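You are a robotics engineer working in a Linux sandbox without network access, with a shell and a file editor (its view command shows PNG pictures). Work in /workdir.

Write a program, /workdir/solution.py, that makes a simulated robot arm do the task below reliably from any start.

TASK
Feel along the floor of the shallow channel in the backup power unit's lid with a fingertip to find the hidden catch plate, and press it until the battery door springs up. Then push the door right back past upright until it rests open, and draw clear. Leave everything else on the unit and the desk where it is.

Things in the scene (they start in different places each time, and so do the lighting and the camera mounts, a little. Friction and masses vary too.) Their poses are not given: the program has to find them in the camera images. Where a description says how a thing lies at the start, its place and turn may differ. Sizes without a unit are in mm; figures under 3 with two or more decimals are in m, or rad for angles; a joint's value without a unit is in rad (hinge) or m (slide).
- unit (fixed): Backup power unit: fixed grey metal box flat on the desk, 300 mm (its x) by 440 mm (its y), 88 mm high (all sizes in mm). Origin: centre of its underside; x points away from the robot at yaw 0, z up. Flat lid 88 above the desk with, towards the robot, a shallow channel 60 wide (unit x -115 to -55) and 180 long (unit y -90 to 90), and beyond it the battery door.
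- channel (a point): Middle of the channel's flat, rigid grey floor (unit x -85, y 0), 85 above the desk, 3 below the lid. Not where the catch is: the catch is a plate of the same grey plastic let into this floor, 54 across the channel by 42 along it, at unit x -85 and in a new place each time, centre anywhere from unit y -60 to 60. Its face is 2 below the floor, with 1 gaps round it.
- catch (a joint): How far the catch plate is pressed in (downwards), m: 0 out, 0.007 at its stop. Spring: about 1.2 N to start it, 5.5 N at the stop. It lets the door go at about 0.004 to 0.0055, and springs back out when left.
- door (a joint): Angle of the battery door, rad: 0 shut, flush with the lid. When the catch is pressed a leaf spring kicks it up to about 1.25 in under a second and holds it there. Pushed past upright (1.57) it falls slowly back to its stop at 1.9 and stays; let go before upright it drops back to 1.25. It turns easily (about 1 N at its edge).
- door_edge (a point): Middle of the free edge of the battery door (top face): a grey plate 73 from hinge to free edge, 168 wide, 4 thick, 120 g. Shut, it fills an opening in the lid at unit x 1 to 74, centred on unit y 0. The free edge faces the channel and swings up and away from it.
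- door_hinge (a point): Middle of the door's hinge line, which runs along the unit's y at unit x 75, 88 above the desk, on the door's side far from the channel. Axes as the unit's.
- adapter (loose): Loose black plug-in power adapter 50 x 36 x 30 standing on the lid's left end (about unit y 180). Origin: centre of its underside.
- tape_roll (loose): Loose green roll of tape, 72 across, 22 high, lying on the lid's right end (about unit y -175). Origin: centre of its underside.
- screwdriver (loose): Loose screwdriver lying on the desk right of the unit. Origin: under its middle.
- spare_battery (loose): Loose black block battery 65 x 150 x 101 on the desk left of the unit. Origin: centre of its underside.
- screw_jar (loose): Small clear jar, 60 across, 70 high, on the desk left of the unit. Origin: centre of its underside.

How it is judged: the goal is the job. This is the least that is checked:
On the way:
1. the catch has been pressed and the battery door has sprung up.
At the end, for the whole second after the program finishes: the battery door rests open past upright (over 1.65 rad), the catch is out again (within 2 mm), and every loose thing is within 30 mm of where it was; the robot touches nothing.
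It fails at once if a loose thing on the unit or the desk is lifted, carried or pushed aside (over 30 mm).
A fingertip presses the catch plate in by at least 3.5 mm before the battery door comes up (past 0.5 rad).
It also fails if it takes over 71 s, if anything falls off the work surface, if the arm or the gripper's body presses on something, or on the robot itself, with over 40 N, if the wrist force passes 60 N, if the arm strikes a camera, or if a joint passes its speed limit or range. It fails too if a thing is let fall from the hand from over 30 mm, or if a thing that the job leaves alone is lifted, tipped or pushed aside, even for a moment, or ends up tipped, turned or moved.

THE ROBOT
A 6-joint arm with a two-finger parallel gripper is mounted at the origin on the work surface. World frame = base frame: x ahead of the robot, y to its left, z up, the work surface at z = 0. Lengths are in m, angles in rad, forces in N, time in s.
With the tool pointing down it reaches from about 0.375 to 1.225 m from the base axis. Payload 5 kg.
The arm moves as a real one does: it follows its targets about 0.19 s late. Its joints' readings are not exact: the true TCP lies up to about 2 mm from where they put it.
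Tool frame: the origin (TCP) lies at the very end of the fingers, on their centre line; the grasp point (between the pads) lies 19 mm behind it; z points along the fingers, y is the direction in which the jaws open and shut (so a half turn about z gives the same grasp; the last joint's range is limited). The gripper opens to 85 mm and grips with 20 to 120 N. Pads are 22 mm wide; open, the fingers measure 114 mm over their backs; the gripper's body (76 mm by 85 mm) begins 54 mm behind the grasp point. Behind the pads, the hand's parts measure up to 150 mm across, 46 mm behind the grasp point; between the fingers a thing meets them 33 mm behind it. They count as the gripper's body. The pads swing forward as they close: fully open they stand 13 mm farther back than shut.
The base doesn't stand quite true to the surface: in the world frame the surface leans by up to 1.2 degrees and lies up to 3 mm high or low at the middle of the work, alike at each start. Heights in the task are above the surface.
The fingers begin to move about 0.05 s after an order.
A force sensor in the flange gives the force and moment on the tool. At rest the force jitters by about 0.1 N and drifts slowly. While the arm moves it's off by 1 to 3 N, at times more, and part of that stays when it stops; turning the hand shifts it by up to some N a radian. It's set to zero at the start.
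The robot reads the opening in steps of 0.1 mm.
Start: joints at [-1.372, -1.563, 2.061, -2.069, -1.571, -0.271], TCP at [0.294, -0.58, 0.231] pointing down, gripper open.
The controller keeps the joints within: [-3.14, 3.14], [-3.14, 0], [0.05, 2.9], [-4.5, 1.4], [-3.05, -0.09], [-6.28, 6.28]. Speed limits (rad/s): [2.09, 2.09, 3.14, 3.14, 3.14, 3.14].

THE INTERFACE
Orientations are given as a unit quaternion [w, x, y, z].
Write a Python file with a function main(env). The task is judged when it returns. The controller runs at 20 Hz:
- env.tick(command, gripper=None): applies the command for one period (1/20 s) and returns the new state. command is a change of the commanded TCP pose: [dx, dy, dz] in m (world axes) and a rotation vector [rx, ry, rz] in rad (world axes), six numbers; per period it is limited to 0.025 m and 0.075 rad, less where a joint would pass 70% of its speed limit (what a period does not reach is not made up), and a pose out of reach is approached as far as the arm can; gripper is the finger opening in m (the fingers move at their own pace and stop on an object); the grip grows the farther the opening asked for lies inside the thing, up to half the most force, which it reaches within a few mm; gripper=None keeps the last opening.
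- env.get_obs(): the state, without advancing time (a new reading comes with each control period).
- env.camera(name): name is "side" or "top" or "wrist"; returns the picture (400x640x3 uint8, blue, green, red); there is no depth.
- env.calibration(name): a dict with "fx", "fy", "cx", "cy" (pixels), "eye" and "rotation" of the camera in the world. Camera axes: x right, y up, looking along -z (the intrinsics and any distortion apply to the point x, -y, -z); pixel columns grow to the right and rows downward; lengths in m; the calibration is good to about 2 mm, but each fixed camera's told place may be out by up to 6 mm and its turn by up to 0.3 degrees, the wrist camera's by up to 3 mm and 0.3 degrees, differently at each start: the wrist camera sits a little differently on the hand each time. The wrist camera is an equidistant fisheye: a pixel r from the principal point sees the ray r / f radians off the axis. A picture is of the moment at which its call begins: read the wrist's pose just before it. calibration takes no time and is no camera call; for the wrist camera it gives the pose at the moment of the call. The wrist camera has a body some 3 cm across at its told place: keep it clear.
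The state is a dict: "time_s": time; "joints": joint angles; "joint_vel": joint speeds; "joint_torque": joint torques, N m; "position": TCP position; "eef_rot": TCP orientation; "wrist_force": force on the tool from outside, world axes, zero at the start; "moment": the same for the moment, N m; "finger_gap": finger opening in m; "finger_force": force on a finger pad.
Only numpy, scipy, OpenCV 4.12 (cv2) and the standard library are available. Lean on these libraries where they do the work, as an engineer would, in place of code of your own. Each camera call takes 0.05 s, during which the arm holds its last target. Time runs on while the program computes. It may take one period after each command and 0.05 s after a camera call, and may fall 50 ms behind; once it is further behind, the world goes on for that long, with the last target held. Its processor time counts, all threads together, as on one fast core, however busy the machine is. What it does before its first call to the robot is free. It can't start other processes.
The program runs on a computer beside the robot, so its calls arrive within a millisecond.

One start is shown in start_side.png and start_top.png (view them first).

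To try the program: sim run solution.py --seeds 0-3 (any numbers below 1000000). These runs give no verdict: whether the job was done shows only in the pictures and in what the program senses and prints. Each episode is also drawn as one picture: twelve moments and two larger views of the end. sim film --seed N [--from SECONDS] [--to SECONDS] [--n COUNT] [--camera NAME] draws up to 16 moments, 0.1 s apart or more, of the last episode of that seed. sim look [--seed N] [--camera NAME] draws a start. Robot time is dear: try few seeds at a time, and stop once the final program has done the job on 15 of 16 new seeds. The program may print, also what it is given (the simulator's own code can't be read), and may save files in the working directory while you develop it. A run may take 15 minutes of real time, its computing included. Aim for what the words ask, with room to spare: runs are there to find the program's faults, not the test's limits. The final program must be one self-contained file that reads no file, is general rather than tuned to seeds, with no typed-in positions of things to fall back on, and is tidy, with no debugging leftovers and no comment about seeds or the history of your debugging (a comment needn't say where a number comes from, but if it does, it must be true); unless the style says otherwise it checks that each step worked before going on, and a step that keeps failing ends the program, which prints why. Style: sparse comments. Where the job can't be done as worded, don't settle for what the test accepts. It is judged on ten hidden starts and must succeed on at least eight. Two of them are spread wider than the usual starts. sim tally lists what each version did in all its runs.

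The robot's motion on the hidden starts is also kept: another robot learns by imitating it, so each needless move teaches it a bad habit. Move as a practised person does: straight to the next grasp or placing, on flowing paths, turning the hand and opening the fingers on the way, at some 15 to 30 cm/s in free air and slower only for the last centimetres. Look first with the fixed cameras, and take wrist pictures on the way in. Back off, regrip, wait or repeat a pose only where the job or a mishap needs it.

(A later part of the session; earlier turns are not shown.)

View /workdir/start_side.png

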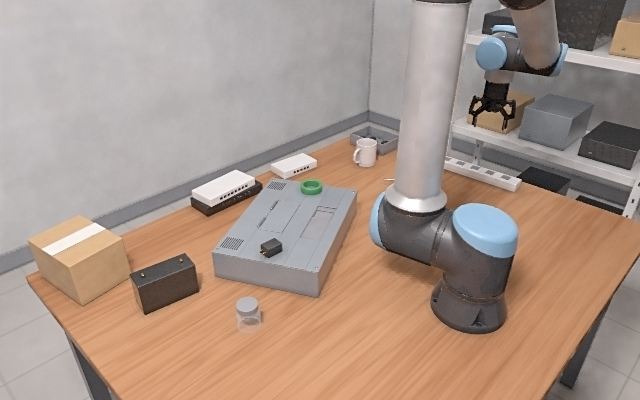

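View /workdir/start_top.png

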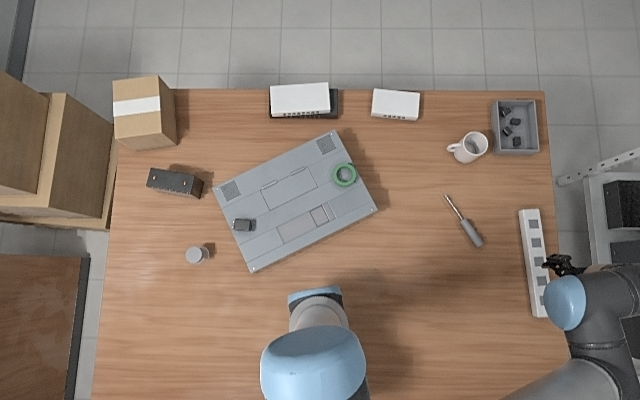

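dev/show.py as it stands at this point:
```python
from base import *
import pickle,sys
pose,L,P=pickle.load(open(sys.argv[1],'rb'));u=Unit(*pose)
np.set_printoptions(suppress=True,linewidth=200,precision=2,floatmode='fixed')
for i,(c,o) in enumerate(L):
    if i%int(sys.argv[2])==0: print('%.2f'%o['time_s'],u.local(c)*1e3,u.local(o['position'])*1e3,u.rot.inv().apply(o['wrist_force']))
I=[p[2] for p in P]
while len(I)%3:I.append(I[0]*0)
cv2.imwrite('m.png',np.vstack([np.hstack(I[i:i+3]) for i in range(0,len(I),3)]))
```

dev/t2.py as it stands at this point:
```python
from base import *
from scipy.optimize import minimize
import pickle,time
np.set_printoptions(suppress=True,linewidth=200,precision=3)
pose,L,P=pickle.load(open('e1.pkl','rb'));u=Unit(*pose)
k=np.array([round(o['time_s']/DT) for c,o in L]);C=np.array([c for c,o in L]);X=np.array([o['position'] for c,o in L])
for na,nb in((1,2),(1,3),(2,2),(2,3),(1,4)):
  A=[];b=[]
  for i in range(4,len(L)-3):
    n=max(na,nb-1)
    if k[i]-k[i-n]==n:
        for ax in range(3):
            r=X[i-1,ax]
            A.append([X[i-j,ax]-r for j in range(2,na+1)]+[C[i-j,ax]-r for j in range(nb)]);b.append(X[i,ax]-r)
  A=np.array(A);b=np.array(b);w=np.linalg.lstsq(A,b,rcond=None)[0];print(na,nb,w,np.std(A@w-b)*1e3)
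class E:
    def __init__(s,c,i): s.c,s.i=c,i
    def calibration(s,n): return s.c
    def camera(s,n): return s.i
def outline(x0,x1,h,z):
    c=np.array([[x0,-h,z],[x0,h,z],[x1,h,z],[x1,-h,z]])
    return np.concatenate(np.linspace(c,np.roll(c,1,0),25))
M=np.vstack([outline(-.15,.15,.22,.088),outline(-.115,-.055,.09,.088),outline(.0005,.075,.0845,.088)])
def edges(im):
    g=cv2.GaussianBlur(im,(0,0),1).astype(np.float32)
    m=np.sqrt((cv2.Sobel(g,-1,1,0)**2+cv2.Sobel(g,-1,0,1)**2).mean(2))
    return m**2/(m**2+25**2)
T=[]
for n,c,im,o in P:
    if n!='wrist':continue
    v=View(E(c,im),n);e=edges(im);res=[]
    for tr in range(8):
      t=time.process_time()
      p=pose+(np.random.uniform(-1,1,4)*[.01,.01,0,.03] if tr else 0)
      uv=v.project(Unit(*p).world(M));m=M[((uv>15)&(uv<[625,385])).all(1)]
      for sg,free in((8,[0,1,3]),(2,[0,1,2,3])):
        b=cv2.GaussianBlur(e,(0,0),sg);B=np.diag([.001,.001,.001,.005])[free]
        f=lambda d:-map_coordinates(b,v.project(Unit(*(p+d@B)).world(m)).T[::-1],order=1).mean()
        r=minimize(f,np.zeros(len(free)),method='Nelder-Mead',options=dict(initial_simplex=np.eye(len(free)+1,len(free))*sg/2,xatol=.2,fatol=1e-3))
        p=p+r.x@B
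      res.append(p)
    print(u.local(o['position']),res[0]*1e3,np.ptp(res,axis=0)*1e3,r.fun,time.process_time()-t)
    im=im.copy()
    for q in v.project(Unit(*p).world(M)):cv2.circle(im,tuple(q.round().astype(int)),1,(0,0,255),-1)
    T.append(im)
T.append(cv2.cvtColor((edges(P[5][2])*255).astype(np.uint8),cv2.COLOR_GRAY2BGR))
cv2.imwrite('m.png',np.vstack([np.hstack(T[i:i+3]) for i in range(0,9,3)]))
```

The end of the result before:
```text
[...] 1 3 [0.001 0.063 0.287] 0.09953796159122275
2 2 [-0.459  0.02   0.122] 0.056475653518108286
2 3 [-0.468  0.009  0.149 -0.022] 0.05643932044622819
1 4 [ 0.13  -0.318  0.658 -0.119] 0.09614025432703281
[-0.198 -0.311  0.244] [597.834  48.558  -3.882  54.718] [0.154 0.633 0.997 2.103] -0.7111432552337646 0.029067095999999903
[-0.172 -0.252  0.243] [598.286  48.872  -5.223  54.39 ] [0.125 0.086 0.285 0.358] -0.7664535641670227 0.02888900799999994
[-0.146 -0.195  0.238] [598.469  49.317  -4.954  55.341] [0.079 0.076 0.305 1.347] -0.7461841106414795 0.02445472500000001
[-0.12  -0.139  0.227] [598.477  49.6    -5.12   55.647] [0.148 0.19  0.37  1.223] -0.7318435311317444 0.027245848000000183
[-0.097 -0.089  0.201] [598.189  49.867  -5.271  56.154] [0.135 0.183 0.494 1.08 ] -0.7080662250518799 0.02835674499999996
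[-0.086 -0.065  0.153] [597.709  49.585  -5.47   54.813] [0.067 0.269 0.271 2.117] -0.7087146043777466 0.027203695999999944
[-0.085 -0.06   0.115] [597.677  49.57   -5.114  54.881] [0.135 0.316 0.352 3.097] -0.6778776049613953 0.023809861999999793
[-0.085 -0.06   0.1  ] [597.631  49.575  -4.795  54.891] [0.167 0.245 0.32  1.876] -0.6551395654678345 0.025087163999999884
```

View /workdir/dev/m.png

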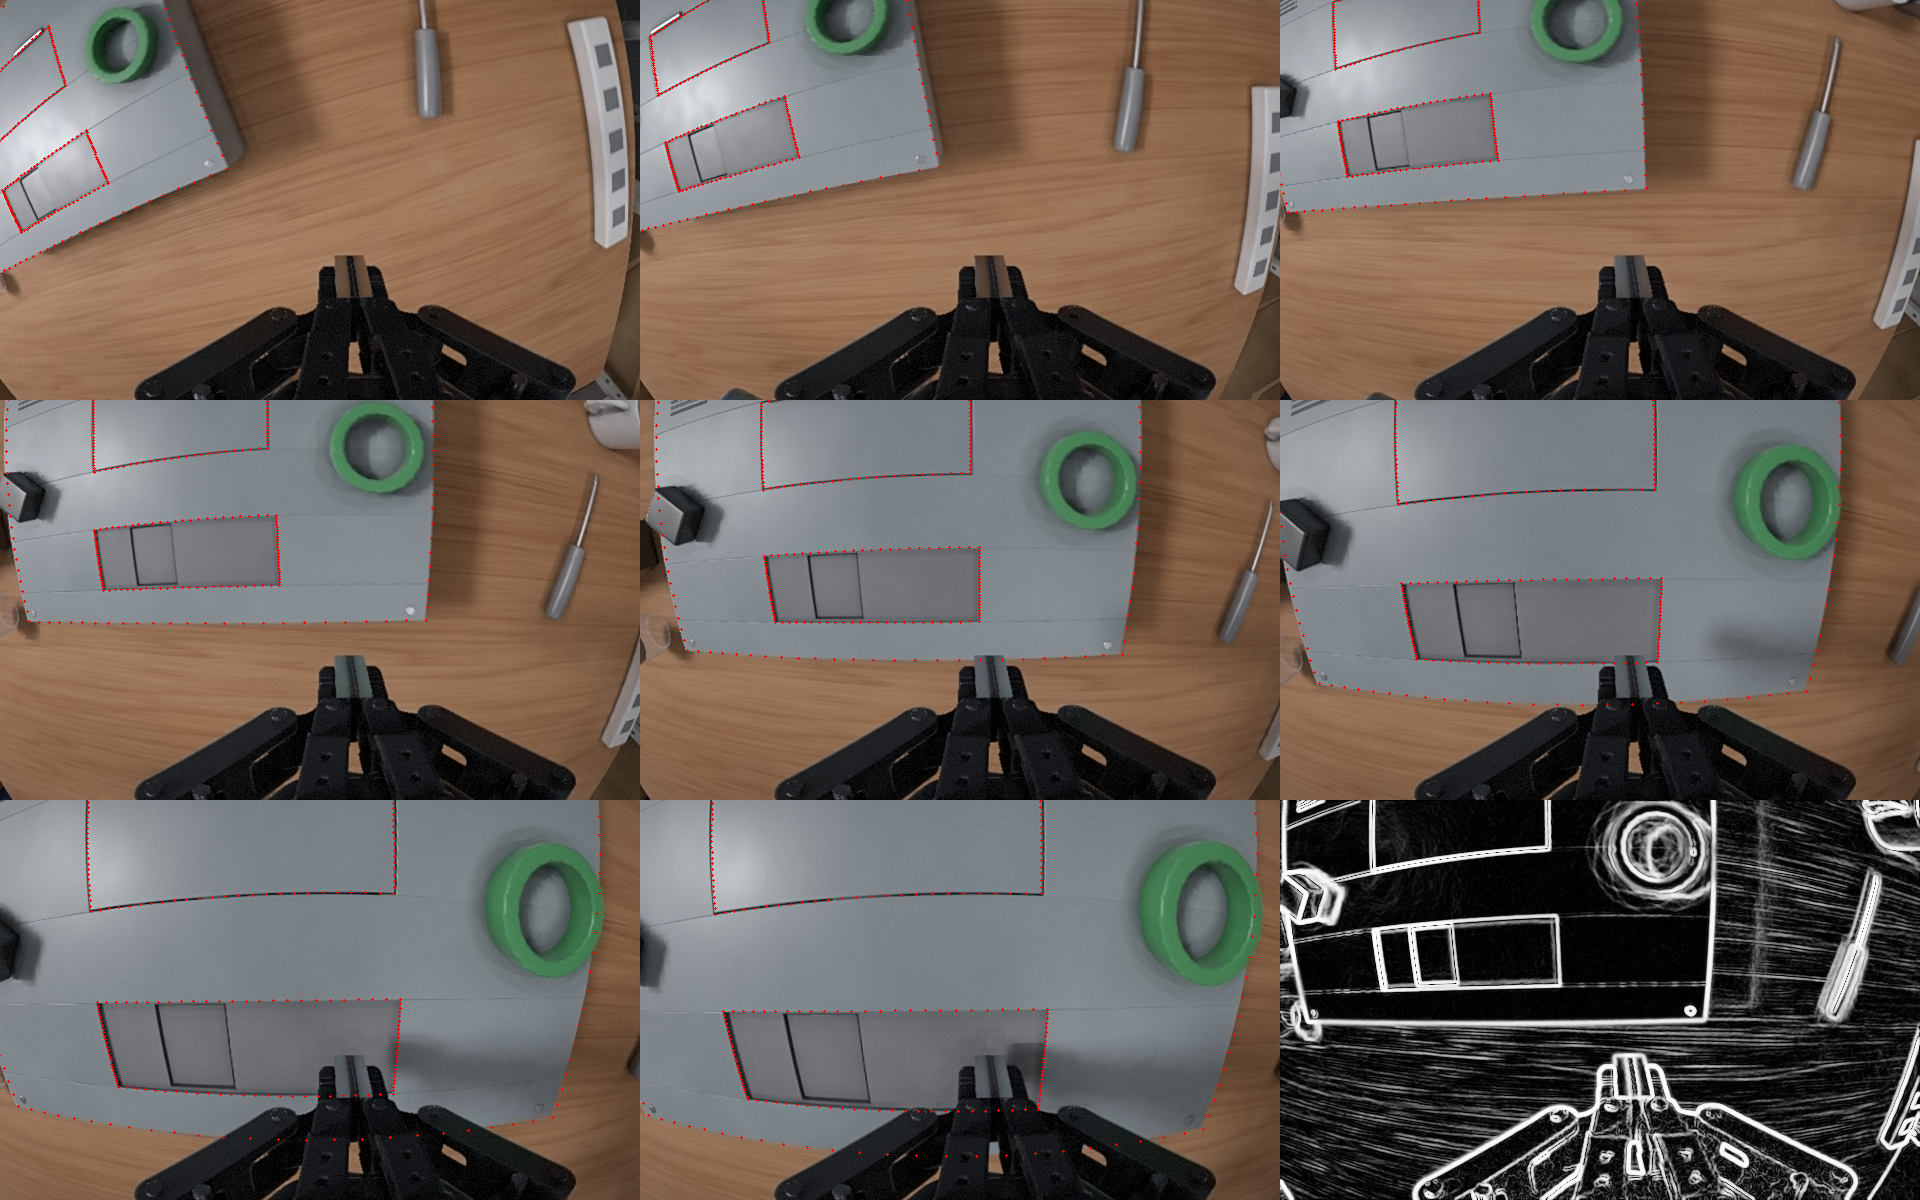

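```bash
cd /workdir; cat > solution.py <<'E'
"""Feel for the catch of the backup power unit, press it and push the battery door open."""
import cv2
import numpy as np
from scipy.interpolate import BPoly
from scipy.ndimage import map_coordinates
from scipy.optimize import minimize
from scipy.spatial.transform import Rotation

DT = 0.05
UP = np.array([0.0, 0.0, 1.0])

# The unit, in its own frame (m, rad).
HALF_X, HALF_Y, LID_Z = 0.150, 0.220, 0.088
CHANNEL_X, CHANNEL_HALF_X, CHANNEL_HALF_Y, FLOOR_Z = -0.085, 0.030, 0.090, 0.085
RECESS_HALF_Y, CATCH_RANGE = 0.022, 0.060
HINGE_X, DOOR_LENGTH, DOOR_HALF_Y, DOOR_THICKNESS = 0.075, 0.074, 0.084, 0.004
DOOR_SPRUNG, DOOR_PUSHED = 1.25, 1.78

# The shut fingertips.
TIP_HALF_X, TIP_HALF_Y = 0.011, 0.007
TIP_LIMIT_Y = CHANNEL_HALF_Y - 0.022

FREE_SPEED, PUSH_SPEED, SLIDE_SPEED, PRESS_SPEED, TOUCH_SPEED = 0.27, 0.05, 0.02, 0.005, 0.003
ACCELERATION = 0.5
RUN_UP, HOVER, PRESS_DEPTH = 0.045, 0.0065, 0.0083
CONTACT_FORCE, SLIDE_FORCE, STOP_FORCE, JAM_FORCE = 2.5, 6.0, 10.0, 30.0


class StepFailed(Exception):
    pass


def rotation(wxyz):
    return Rotation.from_quat(np.roll(wxyz, -1))


def outline(x0, x1, half_y):
    corners = np.array([[x0, -half_y, LID_Z], [x0, half_y, LID_Z],
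                        [x1, half_y, LID_Z], [x1, -half_y, LID_Z]])
    return np.concatenate(np.linspace(corners, np.roll(corners, 1, axis=0), 25))


class Unit:
    def __init__(self, x, y, z, yaw):
        self.pose = np.array([x, y, z, yaw])
        self.rot = Rotation.from_rotvec(yaw * UP)

    def world(self, points):
        return np.asarray(points) @ self.rot.as_matrix().T + self.pose[:3]

    def local(self, points):
        return (points - self.pose[:3]) @ self.rot.as_matrix()


class View:
    def __init__(self, env, name):
        self.cal = env.calibration(name)
        self.image = env.camera(name)
        self.fisheye = name == "wrist"

    def project(self, points):
        cal = self.cal
        p = (points - cal["eye"]) @ rotation(cal["rotation"]).as_matrix() * [1, -1, -1]
        if self.fisheye:
            r = np.hypot(p[..., 0], p[..., 1]) + 1e-9
            scale = np.arctan2(r, p[..., 2]) / r
        else:
            scale = 1 / p[..., 2]
        return p[..., :2] * scale[..., None] * [cal["fx"], cal["fy"]] + [cal["cx"], cal["cy"]]

    def sample(self, layer, points):
        uv = self.project(points)
        return map_coordinates(layer, [uv[..., 1], uv[..., 0]], order=1)

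    def edges(self, blur):
        """Edge strength from 0 to 1, so that faint seams count nearly as much as bold ones."""
        smooth = cv2.GaussianBlur(self.image, (0, 0), 1).astype(np.float32)
        power = cv2.Sobel(smooth, -1, 1, 0) ** 2 + cv2.Sobel(smooth, -1, 0, 1) ** 2
        power = cv2.cvtColor(power, cv2.COLOR_BGR2GRAY)
        return cv2.GaussianBlur(power / (power + 625), (0, 0), blur)


class Arm:
    """Keeps the commanded pose; the fingers are always ordered shut."""

    def __init__(self, env):
        self.env = env
        self.obs = env.get_obs()
        self.target = np.array(self.obs["position"])
        self.rot = rotation(self.obs["eef_rot"])
        self.velocity = np.zeros(3)

    @property
    def position(self):
        return np.array(self.obs["position"])

    @property
    def force(self):
        return np.array(self.obs["wrist_force"])

    def step(self, target, rot=None):
        rot = self.rot if rot is None else rot
        move = target - self.target
        self.obs = self.env.tick(np.r_[move, (rot * self.rot.inv()).as_rotvec()], 0.0)
        self.target, self.rot, self.velocity = target, rot, move / DT

    def glide(self, controls, top_speed, end_speed=0.0, rot=None, guard=JAM_FORCE):
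        """Follow a Bezier curve from the present target, turning the hand on the way."""
        path = BPoly(np.array([self.target, *controls])[:, None], [0, 1])(np.linspace(0, 1, 200))
        arc = np.r_[0, np.cumsum(np.linalg.norm(np.diff(path, axis=0), axis=1))]
        start_rot, start_force = self.rot, self.force
        turn = np.zeros(3) if rot is None else (rot * start_rot.inv()).as_rotvec()
        done, speed = 0.0, np.linalg.norm(self.velocity)
        while done < arc[-1]:
            braking = np.sqrt(end_speed ** 2 + 1.5 * ACCELERATION * (arc[-1] - done))
            speed = min(top_speed, speed + ACCELERATION * DT, braking)
            done = min(arc[-1], done + speed * DT)
            share = np.sin(np.pi / 2 * done / arc[-1]) ** 2
            self.step(np.array([np.interp(done, arc, axis) for axis in path.T]),
                      Rotation.from_rotvec(share * turn) * start_rot)
            if np.linalg.norm(self.force - start_force) > guard:
                self.step(self.position - self.velocity * DT)
                raise StepFailed("the hand met something that does not give way")

    def hold(self, seconds):
        for _ in range(round(seconds / DT)):
            self.step(self.target)


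def find_unit(env):
    """Match a grey rectangle of the lid's size in the top picture."""
    cell = 0.006
    xs, ys = np.arange(0.1, 1.1, cell), np.arange(-0.65, 0.65, cell)
    plane = np.stack(np.broadcast_arrays(xs[:, None], ys, LID_Z), -1)
    u, v = np.mgrid[-50:51, -50:51] * cell
    for _ in range(3):
        view = View(env, "top")
        _, saturation, value = cv2.split(cv2.cvtColor(view.image, cv2.COLOR_BGR2HSV))
        grey = view.sample(((saturation < 50) & (value > 50)).astype(np.float32), plane)
        fits = []
        for yaw in np.radians(np.arange(-75, 76, 3)):
            c, s = np.cos(yaw), np.sin(yaw)
            outside = np.maximum(abs(c * u + s * v) - HALF_X, abs(c * v - s * u) - HALF_Y)
            lid, rim = outside < 0, (outside >= 0) & (outside < 0.025)
            kernel = (lid / lid.sum() - rim / rim.sum()).astype(np.float32)
            _, score, _, (j, i) = cv2.minMaxLoc(cv2.filter2D(grey, -1, kernel))
            fits.append((score, xs[i], ys[j], yaw))
        score, x, y, yaw = max(fits)
        if score > 0.5:
            return Unit(x, y, 0.0, yaw)
    raise StepFailed("the unit was not found in the top picture")


def refine_unit(view, unit):
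    """Fit the outlines of lid, channel and door to a wrist picture; returns unit and score."""
    model = np.vstack([
        outline(-HALF_X, HALF_X, HALF_Y),
        outline(CHANNEL_X - CHANNEL_HALF_X, CHANNEL_X + CHANNEL_HALF_X, CHANNEL_HALF_Y),
        outline(HINGE_X - DOOR_LENGTH, HINGE_X, DOOR_HALF_Y)])
    uv = view.project(unit.world(model))
    model = model[((uv > 15) & (uv + 15 < view.image.shape[1::-1])).all(axis=1)]
    for blur, free in ((8, [0, 1, 3]), (2, [0, 1, 2, 3])):
        edges, steps = view.edges(blur), np.diag([0.001, 0.001, 0.001, 0.005])[free]
        simplex = np.eye(len(free) + 1, len(free)) * blur / 2
        fit = minimize(
            lambda d: -view.sample(edges, Unit(*(unit.pose + d @ steps)).world(model)).mean(),
            simplex[-1], method="Nelder-Mead",
            options={"initial_simplex": simplex, "xatol": 0.2, "fatol": 1e-3})
        unit = Unit(*(unit.pose + fit.x @ steps))
    return unit, -fit.fun


def find_seams(view, unit):
    """Unit y midway between the likeliest pair of seams across the channel, and its score."""
    ys = np.arange(-CATCH_RANGE - 0.003, CATCH_RANGE + 0.003, 0.0005)
    xs = CHANNEL_X + np.linspace(-0.02, 0.02, 15)
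    edges = view.edges(2)
    score = np.ones(len(ys))
    for side in (-RECESS_HALF_Y, RECESS_HALF_Y):
        lines = np.stack(np.broadcast_arrays(xs, ys[:, None] + side, FLOOR_Z), -1)
        score *= view.sample(edges, unit.world(lines)).mean(axis=1)
    return ys[score.argmax()], np.sqrt(score.max())


def approach(arm, unit):
    """Fly to the floor beside the seams; returns the refined unit and the way to feel."""
    arm.glide(unit.world([[CHANNEL_X - 0.025, -0.26, 0.25], [CHANNEL_X - 0.005, -0.11, 0.21]]),
              FREE_SPEED, 0.2, unit.rot * Rotation.from_euler("x", np.pi))
    for _ in range(3):
        view = View(arm.env, "wrist")
        unit, fit = refine_unit(view, unit)
        seams_y, clarity = find_seams(view, unit)
        if fit > 0.45 and clarity > 0.2:
            break
        arm.hold(0.2)
    else:
        raise StepFailed("the channel could not be made out in the wrist picture")
    way = 1 if seams_y - RUN_UP > -TIP_LIMIT_Y else -1
    hover = unit.world([CHANNEL_X, seams_y - way * RUN_UP, FLOOR_Z + HOVER])
    lead = arm.velocity / FREE_SPEED * 0.8 * np.linalg.norm((hover - arm.target)[:2])
    arm.glide([arm.target + lead, hover + 0.06 * UP, hover], 0.22)
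    return unit, way


def touch_floor(arm):
    """Creep down to the floor; returns the force reading just before contact."""
    readings = [arm.force]
    for _ in range(round(2 * HOVER / (TOUCH_SPEED * DT))):
        arm.step(arm.target - TOUCH_SPEED * DT * UP)
        bias = np.median(readings[-8:], axis=0)
        settled = abs(arm.position[2] - arm.target[2]) < 0.002
        if settled and arm.force[2] - bias[2] > CONTACT_FORCE:
            # The target runs ahead of the arm: take the lead back, as the floor is stiff.
            arm.step(np.r_[arm.target[:2], arm.position[2]])
            return bias
        readings.append(arm.force)
    raise StepFailed("the channel's floor was not felt")


def feel_for_catch(arm, unit, way, bias):
    """Slide under light force until the tip sinks; returns the recess's middle at floor height."""
    along = unit.rot.apply([0, way, 0])
    last_floor, last_error = arm.position, arm.force[2] - bias[2] - SLIDE_FORCE
    speed = slope = 0.0
    while way * unit.local(arm.target)[1] < TIP_LIMIT_Y:
        force = arm.force - bias
        if np.linalg.norm(force) > JAM_FORCE:
            raise StepFailed("the fingertip jammed in the channel")
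        error = force[2] - SLIDE_FORCE
        rise = slope + 4e-6 * error + 1e-5 * (error - last_error)
        last_error = error
        if force[2] > CONTACT_FORCE:
            last_floor = arm.position
            slope += 2e-7 * error * speed / SLIDE_SPEED
        elif last_floor[2] - arm.position[2] > 0.0006:
            return last_floor + (RECESS_HALF_Y - TIP_HALF_Y) * along
        else:
            rise -= 0.02 * (arm.position - last_floor) @ along
        speed = min(SLIDE_SPEED, speed + 0.05 * DT)
        arm.step(arm.target + speed * DT * along + rise * UP)
    raise StepFailed("no catch plate was felt along the channel")


def press_catch(arm, unit, recess, bias):
    goal = recess - PRESS_DEPTH * UP
    while np.linalg.norm(goal - arm.target) > 1e-5:
        move = goal - arm.target
        move[:2] /= max(1.0, np.linalg.norm(move[:2]) / (SLIDE_SPEED * DT))
        move[2] = max(move[2], -PRESS_SPEED * DT)
        arm.step(arm.target + move)
        if arm.force[2] - bias[2] > STOP_FORCE:
            arm.step(arm.position + 0.0003 * UP)
            break
    for _ in range(4):
        View(arm.env, "wrist")
        arm.hold(0.15)


def tip_at_door(angle, z):
    """Where the TCP is, in the unit's frame, when its tip meets the door's underside."""
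    face = HINGE_X - (z - LID_Z) / np.tan(angle) - DOOR_THICKNESS / np.sin(angle)
    return np.array([face - TIP_HALF_X, 0.0, z])


def push_door(arm, unit):
    z = LID_Z + 0.055
    y = np.clip(unit.local(arm.target)[1], -0.04, 0.04)
    near = tip_at_door(DOOR_SPRUNG, z) + [-0.015, y, 0]
    arm.glide([arm.target + 0.05 * UP, *unit.world([near - [0.08, 0, 0], near])], 0.2, PUSH_SPEED)
    View(arm.env, "wrist")
    arm.glide([unit.world(tip_at_door(DOOR_PUSHED, z) + [0, y, 0])], PUSH_SPEED, guard=STOP_FORCE)


def draw_clear(arm, unit):
    arm.glide(arm.target + unit.rot.apply([[-0.04, 0, 0.01], [-0.08, 0, 0.08]]), 0.2)


def main(env):
    arm = Arm(env)
    try:
        unit, way = approach(arm, find_unit(env))
        bias = touch_floor(arm)
        recess = feel_for_catch(arm, unit, way, bias)
        press_catch(arm, unit, recess, bias)
        push_door(arm, unit)
        draw_clear(arm, unit)
        View(env, "wrist"); arm.hold(0.5); View(env, "wrist"); View(env, "side"); View(env, "top")
    except StepFailed as why:
        print(f"Stopped: {why}.")
E
cat > dev/wrap.txt <<'E'

import pickle as _pk, time as _t
_L=[];_P=[];_U=[];_env=[]
_step=Arm.step
def _s(self,*a,**k):
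    _step(self,*a,**k);_L.append((self.target.copy(),self.obs))
Arm.step=_s
_vi=View.__init__
def _v(self,env,name):
    _vi(self,env,name);_P.append((name,self.cal,self.image,env.get_obs()))
View.__init__=_v
def _fmt(r):
    if isinstance(r,tuple): return ' '.join(map(_fmt,r))
    if isinstance(r,Unit): _U.append(r);return str((r.pose*1e3).round(1))
    return str(r) if r is None or isinstance(r,(bool,np.bool_)) else str(np.round(r,4))
def _w(n):
    f=globals()[n]
    def g(*a,**k):
        i=len(_L);r=f(*a,**k);o=_env[0].get_obs();s=_fmt(r)
        if n=='feel_for_catch': s=str((_U[-1].local(r)*1e3).round(1))
        if len(_L)>i: s+=' at %s peakF %.1f'%((_U[-1].local(o['position'])*1e3).round(1),max(np.linalg.norm(x[1]['wrist_force']) for x in _L[i:]))
        print('%.2f'%o['time_s'],n,s);return r
    globals()[n]=g
for _n in 'find_unit refine_unit find_seams touch_floor feel_for_catch press_catch push_door door_angle bay_change'.split():
    if _n in globals(): _w(_n)
_main=main
def main(env):
    np.set_printoptions(suppress=True);_env.append(env)
    try:_main(env)
    finally:_pk.dump((_U[-1].pose,_L,_P),open('/workdir/dev/r_%d_%d.pkl'%(_t.time(),abs(_U[0].pose[:2]@[1e6,1e3])),'wb'))
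E
cat solution.py dev/wrap.txt > dev/logged.py; sim run dev/logged.py --seeds 2-2; cd dev; python3 show.py $(ls -t r_*|head -1) 1 | tail -n +45
```

View /workdir/dev/m.png

```text
seed 2: ran (14.92 s, 0.12 s of it while the program computed)
  peaks (forces smoothed over 0.04 s; joint_speed as a share of its limit): {'wrist_N': 15.13, 'joint_speed': 0.24}
  printed:
    0.17 find_unit [604.   52.    0.   52.4]
    2.62 refine_unit [598.3  49.8  -4.8  56.4] 0.7142
    2.62 find_seams 0.027 0.662
    5.47 touch_floor [0.319  1.267  0.3915] at [-84.9 -18.   86.7] peakF 17.0
    7.62 feel_for_catch [-84.4  27.4  86.9] at [-85.   17.8  86.2] peakF 16.4
    9.92 press_catch None at [-84.2  27.3  78.8] peakF 5.6
    11.97 push_door None at [ 64.8  27.7 143.2] peakF 8.5
seed 2 drawn, picture: /workdir/pics/film_3_2.png
1 run
2.42 [ -89.67 -134.91  221.22] [-103.10 -181.94  228.90] [-1.07  1.75  0.33]
2.47 [ -87.14 -123.08  218.62] [ -98.99 -169.26  226.96] [-0.05  0.73 -0.53]
2.52 [ -85.22 -112.16  215.96] [ -95.27 -156.66  224.82] [0.19 1.17 0.36]
2.57 [ -84.58 -107.77  214.81] [ -92.03 -144.38  222.52] [0.33 1.45 0.77]
2.67 [ -83.97 -102.33  212.82] [ -87.70 -124.45  218.34] [-0.92  2.48 -0.62]
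2.72 [-83.56 -96.05 209.56] [ -86.41 -117.67  216.80] [ 0.04  1.73 -0.37]
2.77 [-83.30 -89.02 205.10] [ -85.37 -111.65  215.14] [ 0.10  2.00 -0.42]
2.82 [-83.18 -81.31 199.42] [ -84.55 -105.67  212.91] [-0.95  0.34 -0.23]
2.87 [-83.17 -73.00 192.48] [-83.91 -99.36 209.87] [-0.58  1.10  0.62]
2.92 [-83.27 -64.97 184.96] [-83.45 -92.57 205.75] [0.06 1.38 0.47]
2.97 [-83.42 -57.36 177.02] [-83.15 -85.33 200.71] [0.07 0.42 1.22]
3.02 [-83.62 -50.19 168.68] [-82.93 -77.87 194.81] [0.14 0.70 0.57]
3.07 [-83.84 -43.51 159.95] [-82.86 -70.36 188.13] [-0.36  1.41  0.52]
3.12 [-84.08 -37.36 150.84] [-82.88 -62.97 180.80] [0.36 1.71 0.49]
3.17 [-84.31 -31.88 141.43] [-82.97 -55.86 172.94] [0.39 1.46 0.55]
3.22 [-84.51 -27.51 132.54] [-83.10 -49.12 164.61] [-0.14  0.24  0.06]
3.27 [-84.67 -24.15 124.28] [-83.29 -42.91 155.96] [-0.37  1.20  0.08]
3.32 [-84.80 -21.70 116.74] [-83.53 -37.37 147.24] [0.40 0.89 0.32]
3.37 [-84.89 -20.02 110.02] [-83.78 -32.62 138.70] [-0.10  1.36  0.16]
3.42 [-84.95 -18.96 104.20] [-84.02 -28.70 130.54] [ 0.04  1.59 -0.09]
3.47 [-84.98 -18.37  99.35] [-84.25 -25.57 122.93] [-0.86  1.69  0.19]
3.52 [-84.99 -18.10  95.52] [-84.45 -23.18 116.00] [0.84 2.14 0.17]
3.57 [-85.00 -18.01  92.78] [-84.63 -21.43 109.85] [-0.04  2.23 -0.10]
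3.62 [-85.00 -18.00  91.50] [-84.69 -20.23 104.66] [-0.34  0.81  0.01]
3.67 [-85.00 -18.00  91.35] [-84.87 -19.39 100.34] [-0.20  0.64 -0.17]
3.72 [-85.00 -18.00  91.20] [-85.00 -18.83  97.12] [-0.47  0.87 -0.35]
3.77 [-85.00 -18.00  91.05] [-85.05 -18.50  94.98] [-0.74  1.76 -0.02]
3.82 [-85.00 -18.00  90.90] [-85.07 -18.29  93.51] [-0.44  1.59  0.51]
3.87 [-85.00 -18.00  90.75] [-85.06 -18.18  92.54] [-0.14  1.26  0.71]
3.92 [-85.00 -18.00  90.60] [-85.04 -18.11  91.90] [-0.32  1.51  0.44]
3.97 [-85.00 -18.00  90.45] [-85.03 -18.06  91.45] [-0.23  1.22  0.43]
4.02 [-85.00 -18.00  90.30] [-85.02 -18.04  91.12] [-0.25  1.29 -0.04]
4.07 [-85.00 -18.00  90.15] [-85.02 -18.02  90.86] [0.46 1.02 0.30]
4.12 [-85.00 -18.00  90.00] [-85.01 -18.01  90.65] [0.03 1.02 0.53]
4.17 [-85.00 -18.00  89.85] [-85.01 -18.01  90.46] [-0.30  1.01  0.28]
4.22 [-85.00 -18.00  89.70] [-85.00 -18.00  90.29] [0.24 1.40 0.43]
4.27 [-85.00 -18.00  89.55] [-85.00 -18.01  90.13] [0.30 1.22 0.63]
4.32 [-85.00 -18.00  89.40] [-85.00 -18.00  89.97] [0.08 1.44 0.74]
4.37 [-85.00 -18.00  89.25] [-85.00 -18.00  89.81] [0.32 1.03 0.54]
4.42 [-85.00 -18.00  89.10] [-85.00 -18.00  89.66] [0.61 1.10 0.98]
4.47 [-85.00 -18.00  88.95] [-85.00 -18.00  89.51] [0.42 1.54 0.68]
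4.52 [-85.00 -18.00  88.80] [-85.00 -18.00  89.35] [0.32 1.30 0.82]
4.57 [-85.00 -18.00  88.65] [-85.00 -18.00  89.21] [0.46 1.48 0.84]
4.62 [-85.00 -18.00  88.50] [-85.00 -18.00  89.05] [0.64 1.34 0.96]
4.67 [-85.00 -18.00  88.35] [-85.00 -18.00  88.90] [0.54 1.44 0.91]
4.72 [-85.00 -18.00  88.20] [-85.00 -18.00  88.75] [0.68 1.23 0.95]
4.77 [-85.00 -18.00  88.05] [-85.00 -18.00  88.60] [0.51 1.62 0.75]
4.82 [-85.00 -18.00  87.90] [-85.00 -18.00  88.45] [0.71 1.52 0.65]
4.87 [-85.00 -18.00  87.75] [-85.00 -18.00  88.30] [0.63 1.36 0.64]
4.92 [-85.00 -18.00  87.60] [-85.00 -18.00  88.15] [0.67 1.26 0.64]
4.97 [-85.00 -18.00  87.45] [-85.00 -18.00  88.01] [0.61 1.27 0.71]
5.02 [-85.00 -18.00  87.30] [-85.00 -18.00  87.85] [0.43 1.75 0.35]
5.07 [-85.00 -18.00  87.15] [-85.00 -18.00  87.70] [0.15 1.22 0.41]
5.12 [-85.00 -18.00  87.00] [-85.00 -18.00  87.55] [0.37 1.07 0.45]
5.17 [-85.00 -18.00  86.85] [-85.00 -18.00  87.40] [0.40 1.16 0.35]
5.22 [-85.00 -18.00  86.70] [-85.00 -18.00  87.25] [0.00 1.31 0.37]
5.27 [-85.00 -18.00  86.55] [-85.00 -18.00  87.10] [0.52 1.16 0.45]
5.32 [-85.00 -18.00  86.40] [-85.00 -18.00  86.95] [0.59 1.48 0.29]
5.37 [-85.00 -18.00  86.25] [-84.99 -18.00  86.81] [-0.29  1.67  1.88]
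5.42 [-85.00 -18.00  86.10] [-84.96 -18.01  86.72] [-4.04  2.67  8.22]
5.47 [-85.00 -18.00  86.72] [-84.93 -18.02  86.66] [-7.66  3.49 14.74]
5.52 [-85.00 -17.87  86.75] [-84.93 -18.02  86.67] [-7.66  3.38 14.09]
5.57 [-85.00 -17.62  86.77] [-84.94 -18.00  86.72] [-4.90  2.26  9.11]
5.62 [-85.00 -17.25  86.74] [-84.95 -17.96  86.75] [-3.20  0.89  5.89]
5.67 [-85.00 -16.75  86.70] [-84.95 -17.88  86.77] [-2.08 -0.92  3.50]
5.72 [-85.00 -16.12  86.67] [-84.91 -17.69  86.81] [-0.17 -0.16  2.23]
5.77 [-85.00 -15.37  86.63] [-84.88 -17.36  86.81] [-0.02 -0.40  2.33]
5.82 [-85.00 -14.50  86.61] [-84.86 -16.93  86.81] [-0.00 -0.27  2.11]
5.87 [-85.00 -13.50  86.57] [-84.84 -16.39  86.81] [-0.27 -0.98  2.53]
5.92 [-85.00 -12.50  86.53] [-84.82 -15.74  86.81] [-0.46 -0.85  2.80]
5.97 [-85.00 -11.50  86.47] [-84.79 -14.99  86.81] [-0.51 -0.97  3.05]
6.02 [-85.00 -10.50  86.46] [-84.75 -14.16  86.80] [-0.41 -1.36  3.31]
6.07 [-85.00  -9.50  86.45] [-84.71 -13.29  86.81] [-0.53 -1.72  3.95]
6.12 [-85.00  -8.50  86.45] [-84.67 -12.37  86.81] [-0.41 -2.05  3.91]
6.17 [-85.00  -7.50  86.44] [-84.64 -11.44  86.82] [-0.14 -2.42  4.36]
6.22 [-85.00  -6.50  86.43] [-84.61 -10.48  86.83] [ 0.08 -2.93  4.51]
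6.27 [-85.00  -5.50  86.42] [-84.58  -9.51  86.84] [ 0.23 -3.64  4.72]
6.32 [-85.00  -4.50  86.41] [-84.56  -8.54  86.85] [ 0.16 -3.66  4.83]
6.37 [-85.00  -3.50  86.41] [-84.54  -7.56  86.86] [ 0.05 -3.22  5.00]
6.42 [-85.00  -2.50  86.40] [-84.52  -6.57  86.86] [-0.05 -3.64  5.15]
6.47 [-85.00  -1.50  86.39] [-84.50  -5.59  86.88] [-0.40 -3.55  5.63]
6.52 [-85.00  -0.50  86.39] [-84.47  -4.61  86.88] [-0.81 -4.31  5.69]
6.57 [-85.00   0.50  86.38] [-84.45  -3.63  86.90] [-0.32 -4.06  5.75]
6.62 [-85.00   1.50  86.37] [-84.43  -2.64  86.91] [-0.73 -4.57  5.93]
6.67 [-85.00   2.50  86.37] [-84.42  -1.65  86.92] [-0.74 -4.60  6.15]
6.72 [-85.00   3.50  86.37] [-84.39  -0.67  86.93] [ 0.30 -4.39  6.08]
6.77 [-85.00   4.50  86.36] [-84.38   0.33  86.94] [ 0.62 -4.17  6.24]
6.82 [-85.00   5.50  86.36] [-84.37   1.33  86.94] [ 0.67 -4.12  7.01]
6.87 [-85.00   6.50  86.36] [-84.36   2.32  86.94] [ 0.17 -4.40  7.35]
6.92 [-85.00   7.50  86.36] [-84.35   3.32  86.94] [ 0.05 -4.40  7.37]
6.97 [-85.00   8.50  86.36] [-84.34   4.31  86.95] [-0.08 -4.53  7.06]
7.02 [-85.00   9.50  86.36] [-84.34   5.31  86.95] [ 0.03 -4.80  7.46]
7.07 [-85.00  10.50  86.36] [-84.34   6.31  86.95] [-0.22 -4.78  6.96]
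7.12 [-85.00  11.50  86.36] [-84.34   7.32  86.95] [ 0.06 -4.38  7.02]
7.17 [-85.00  12.50  86.36] [-84.34   8.33  86.94] [ 0.03 -4.10  6.97]
7.22 [-85.00  13.50  86.35] [-84.35   9.34  86.93] [-0.32 -3.68  6.93]
7.27 [-85.00  14.50  86.35] [-84.36  10.35  86.92] [-0.57 -3.99  7.12]
7.32 [-85.00  15.50  86.35] [-84.38  11.36  86.90] [-1.06 -3.98  5.93]
7.37 [-85.00  16.50  86.34] [-84.43  12.40  86.86] [-0.08 -1.55  3.77]
7.42 [-85.00  17.50  86.30] [-84.76  13.68  86.57] [ 0.06  1.20 -0.30]
7.47 [-85.00  18.50  86.20] [-84.94  14.78  86.40] [-0.17  1.27 -0.12]
7.52 [-85.00  19.50  86.13] [-84.99  15.81  86.34] [ 0.03  1.22 -0.38]
7.57 [-85.00  20.50  86.03] [-84.99  16.81  86.29] [-0.43  1.18  0.22]
7.62 [-85.00  21.50  85.91] [-84.99  17.81  86.23] [-0.07  0.65  0.18]
7.67 [-84.90  22.50  85.66] [-84.99  18.82  86.15] [ 0.02  1.11 -0.13]
7.72 [-84.81  23.49  85.41] [-84.98  19.82  86.04] [ 0.07  0.96 -0.71]
7.77 [-84.71  24.49  85.16] [-84.94  20.82  85.90] [-0.42  1.21 -0.32]
7.82 [-84.61  25.48  84.91] [-84.89  21.81  85.72] [-0.30  1.26 -0.05]
7.87 [-84.52  26.48  84.66] [-84.82  22.81  85.52] [-0.60  1.11 -0.05]
7.92 [-84.43  27.40  84.41] [-84.68  23.73  85.35] [-0.82 -1.55  2.53]
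7.97 [-84.43  27.40  84.16] [-84.50  24.64  85.20] [-0.41 -1.57  2.96]
8.02 [-84.43  27.40  83.91] [-84.38  25.47  85.00] [-0.38 -1.62  3.18]
8.07 [-84.43  27.40  83.66] [-84.30  26.08  84.78] [-0.42 -0.93  3.41]
8.12 [-84.43  27.40  83.41] [-84.25  26.49  84.55] [-0.35 -1.23  3.57]
8.17 [-84.43  27.40  83.16] [-84.22  26.75  84.31] [-0.39 -1.92  3.48]
8.22 [-84.43  27.40  82.91] [-84.19  26.91  84.07] [-0.63 -1.82  3.57]
8.27 [-84.43  27.40  82.66] [-84.18  27.01  83.83] [-0.93 -1.64  3.66]
8.32 [-84.43  27.40  82.41] [-84.17  27.06  83.58] [-0.69 -1.98  3.77]
8.37 [-84.43  27.40  82.16] [-84.16  27.10  83.34] [-0.99 -1.95  4.03]
8.42 [-84.43  27.40  81.91] [-84.15  27.11  83.10] [-0.81 -2.38  4.04]
8.47 [-84.43  27.40  81.66] [-84.15  27.12  82.85] [-0.50 -2.49  4.30]
8.52 [-84.43  27.40  81.41] [-84.15  27.12  82.60] [-0.79 -2.68  4.37]
8.57 [-84.43  27.40  81.16] [-84.14  27.12  82.35] [-0.90 -2.64  4.32]
8.62 [-84.43  27.40  80.91] [-84.14  27.13  82.11] [-1.30 -2.76  4.34]
8.67 [-84.43  27.40  80.66] [-84.14  27.13  81.86] [-1.10 -2.59  4.81]
8.72 [-84.43  27.40  80.41] [-84.13  27.13  81.62] [-1.18 -2.51  4.69]
8.77 [-84.43  27.40  80.16] [-84.13  27.13  81.37] [-1.46 -2.58  4.64]
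8.82 [-84.43  27.40  79.91] [-84.19  27.23  81.06] [ 0.91 -0.16  1.15]
8.87 [-84.43  27.40  79.66] [-84.22  27.29  80.76] [0.87 0.10 1.85]
8.92 [-84.43  27.40  79.41] [-84.19  27.28  80.54] [-0.54 -0.13  3.92]
8.97 [-84.43  27.40  79.16] [-84.19  27.29  80.30] [-0.37  0.16  3.80]
9.02 [-84.43  27.40  78.91] [-84.18  27.29  80.06] [-0.62  0.14  4.30]
9.07 [-84.43  27.40  78.66] [-84.18  27.29  79.81] [-0.57  0.06  4.34]
9.12 [-84.43  27.40  78.56] [-84.18  27.29  79.57] [-0.59  0.58  4.95]
9.22 [-84.43  27.40  78.56] [-84.17  27.30  79.16] [-0.73  0.43  4.45]
9.27 [-84.43  27.40  78.56] [-84.17  27.30  79.03] [-0.77  0.33  4.78]
9.32 [-84.43  27.40  78.56] [-84.17  27.30  78.94] [-1.02  0.31  4.64]
9.42 [-84.43  27.40  78.56] [-84.17  27.30  78.86] [-1.23  0.30  4.77]
9.47 [-84.43  27.40  78.56] [-84.17  27.30  78.84] [-1.03  0.50  4.89]
9.52 [-84.43  27.40  78.56] [-84.17  27.30  78.83] [-1.14  0.46  5.19]
9.62 [-84.43  27.40  78.56] [-84.17  27.30  78.81] [-1.04  0.41  4.83]
9.67 [-84.43  27.40  78.56] [-84.17  27.30  78.81] [-1.05  0.59  4.95]
9.72 [-84.43  27.40  78.56] [-84.17  27.30  78.81] [-0.81  0.38  5.29]
9.82 [-84.43  27.40  78.56] [-84.17  27.30  78.81] [-1.16  0.60  4.65]
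9.87 [-84.43  27.40  78.56] [-84.17  27.30  78.81] [-1.08  0.45  5.02]
9.92 [-84.43  27.40  78.56] [-84.17  27.30  78.81] [-1.01  0.14  4.95]
9.97 [-84.42  27.40  79.81] [-84.17  27.30  78.81] [-1.06  0.31  4.96]
10.02 [-84.37  27.40  82.31] [-84.19  27.30  78.96] [-0.75  0.34  4.53]
10.07 [-84.18  27.40  86.05] [-84.21  27.30  79.54] [-0.71  0.03  4.20]
10.12 [-83.69  27.40  91.03] [-84.22  27.30  80.81] [-0.21 -0.50  2.36]
10.17 [-82.63  27.40  97.19] [-84.19  27.30  82.93] [-1.02 -0.71  1.54]
10.22 [-80.59  27.40 104.40] [-84.02  27.34  86.03] [-0.19  1.12 -0.66]
10.27 [-76.94  27.40 112.34] [-83.43  27.41  90.20] [-0.25  0.67 -1.06]
10.32 [-70.98  27.40 120.34] [-82.16  27.42  95.45] [-0.29  1.01 -1.57]
10.37 [-63.38  27.40 126.80] [-79.86  27.42 101.60] [-1.24  0.59 -0.40]
10.42 [-54.67  27.40 131.70] [-76.20  27.40 108.24] [-1.51  1.08  0.15]
10.47 [-45.35  27.40 135.30] [-71.12  27.36 114.83] [-1.72  1.34 -0.19]
10.52 [-35.69  27.40 137.90] [-64.76  27.32 120.89] [-0.39  1.80  0.29]
10.57 [-25.87  27.40 139.76] [-57.38  27.28 126.08] [-0.68  1.31 -0.46]
10.62 [-15.96  27.40 141.07] [-49.19  27.24 130.49] [-0.06  1.64 -0.07]
10.67 [ -6.72  27.40 141.92] [-40.43  27.22 134.00] [ 0.06  1.81 -0.32]
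10.72 [  1.54  27.40 142.43] [-31.35  27.20 136.74] [0.31 2.34 0.31]
10.77 [  8.82  27.40 142.73] [-22.27  27.19 138.79] [0.30 1.45 0.28]
10.82 [ 15.10  27.40 142.89] [-13.51  27.19 140.27] [-0.00  0.40  0.44]
10.87 [ 20.36  27.40 142.97] [ -5.31  27.20 141.30] [-0.04  0.95  0.08]
10.92 [ 24.57  27.40 143.00] [  2.18  27.21 141.99] [0.19 1.04 0.85]
10.97 [ 26.51  27.40 143.00] [  8.83  27.23 142.43] [0.32 1.85 0.21]
11.07 [ 29.01  27.40 143.00] [ 18.69  27.27 142.90] [-0.11  1.13  0.54]
11.12 [ 31.51  27.40 143.00] [ 21.88  27.31 142.95] [-0.70  1.75  0.34]
11.17 [ 34.01  27.40 143.00] [ 24.64  27.34 142.96] [-0.44  1.71  0.06]
11.22 [ 36.51  27.40 143.00] [ 27.24  27.36 142.97] [-0.36  1.65  0.53]
11.27 [ 39.01  27.40 143.00] [ 29.77  27.38 142.99] [-0.16  1.43  0.05]
11.32 [ 41.51  27.40 143.00] [ 32.26  27.41 142.98] [-1.75  2.82  1.31]
11.37 [ 44.01  27.40 143.00] [ 34.75  27.50 142.99] [-2.03  3.84  1.73]
11.42 [ 46.51  27.40 143.00] [ 37.25  27.57 143.01] [-1.59  5.37  2.84]
11.47 [ 49.01  27.40 143.00] [ 39.76  27.62 143.04] [-2.07  5.52  2.77]
11.52 [ 51.51  27.40 143.00] [ 42.27  27.66 143.06] [-1.72  5.88  2.55]
11.57 [ 54.01  27.40 143.00] [ 44.79  27.67 143.09] [-2.26  6.16  2.81]
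11.62 [ 56.51  27.40 143.00] [ 47.31  27.68 143.11] [-1.76  6.85  2.92]
11.67 [ 59.01  27.40 143.00] [ 49.82  27.69 143.12] [-1.70  6.34  3.09]
11.72 [ 61.51  27.40 143.00] [ 52.34  27.70 143.14] [-1.31  6.72  4.03]
11.77 [ 64.01  27.40 143.00] [ 54.85  27.70 143.15] [-1.44  6.98  4.31]
11.82 [ 66.51  27.40 143.00] [ 57.36  27.71 143.16] [-1.22  6.46  4.36]
11.87 [ 69.01  27.40 143.00] [ 59.87  27.71 143.17] [-1.01  6.65  3.86]
11.92 [ 71.21  27.40 143.00] [ 62.38  27.72 143.18] [-1.29  6.91  4.17]
11.97 [ 71.59  27.40 143.00] [ 64.85  27.72 143.19] [-0.98  7.31  4.28]
12.02 [ 70.01  27.40 143.42] [ 66.99  27.72 143.17] [-1.21  6.89  3.17]
12.07 [ 67.26  27.40 144.26] [ 68.41  27.71 143.18] [-0.41  6.62  1.54]
12.12 [ 63.38  27.40 145.68] [ 68.70  27.72 143.26] [-0.21  6.37 -1.26]
12.17 [ 58.48  27.40 147.89] [ 67.78  27.67 143.48] [ 1.41  6.44 -4.71]
12.22 [ 52.67  27.40 151.08] [ 65.88  27.68 144.25] [ 2.11  5.10 -3.03]
12.27 [ 46.12  27.40 155.45] [ 62.91  27.66 145.65] [ 2.04  4.34 -2.97]
12.32 [ 38.97  27.40 161.13] [ 58.89  27.63 147.75] [ 1.66  4.28 -2.64]
12.37 [ 31.65  27.40 167.94] [ 53.94  27.58 150.74] [ 0.84  3.94 -2.05]
12.42 [ 24.80  27.40 175.22] [ 48.34  27.44 154.85] [ 0.38  1.38 -0.44]
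12.47 [ 18.36  27.40 182.87] [ 42.20  27.36 159.90] [-0.01  0.27 -0.77]
12.52 [ 12.57  27.40 190.42] [ 35.84  27.33 165.77] [ 0.78 -0.09 -1.14]
12.57 [  7.62  27.40 197.36] [ 29.52  27.31 172.27] [ 0.28  1.15 -1.09]
12.62 [  3.42  27.40 203.61] [ 23.40  27.31 179.05] [-0.10  0.28  0.34]
12.67 [ -0.10  27.40 209.11] [ 17.74  27.31 185.89] [-0.20  0.88  0.35]
12.72 [ -2.99  27.40 213.80] [ 12.61  27.31 192.50] [0.42 0.95 0.59]
12.77 [ -5.29  27.40 217.63] [  8.08  27.32 198.69] [0.09 1.53 0.45]
12.82 [ -7.02  27.40 220.58] [  4.13  27.33 204.30] [-0.41  1.88  0.73]
12.87 [ -8.16  27.40 222.56] [  0.79  27.34 209.25] [-0.45  2.37  0.91]
12.92 [ -8.41  27.40 223.00] [ -1.96  27.35 213.42] [-1.01  1.37  0.34]
13.02 [ -8.41  27.40 223.00] [ -5.58  27.37 219.06] [-0.25  1.33  0.19]
13.07 [ -8.41  27.40 223.00] [ -6.61  27.38 220.59] [ 0.24  1.37 -0.38]
13.12 [ -8.41  27.40 223.00] [ -7.28  27.39 221.54] [ 0.00  1.23 -0.07]
13.17 [ -8.41  27.40 223.00] [ -7.71  27.39 222.13] [-0.06  1.10  0.37]
13.22 [ -8.41  27.40 223.00] [ -7.98  27.40 222.47] [-0.21  1.09 -0.31]
13.27 [ -8.41  27.40 223.00] [ -8.13  27.40 222.69] [-0.16  1.42 -0.14]
13.32 [ -8.41  27.40 223.00] [ -8.24  27.40 222.82] [-0.00  1.33 -0.07]
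13.37 [ -8.41  27.40 223.00] [ -8.31  27.40 222.89] [-0.23  1.22 -0.10]
13.42 [ -8.41  27.40 223.00] [ -8.36  27.40 222.93] [-0.32  1.01 -0.08]
13.47 [ -8.41  27.40 223.00] [ -8.38  27.40 222.96] [-0.36  1.18 -0.16]
```

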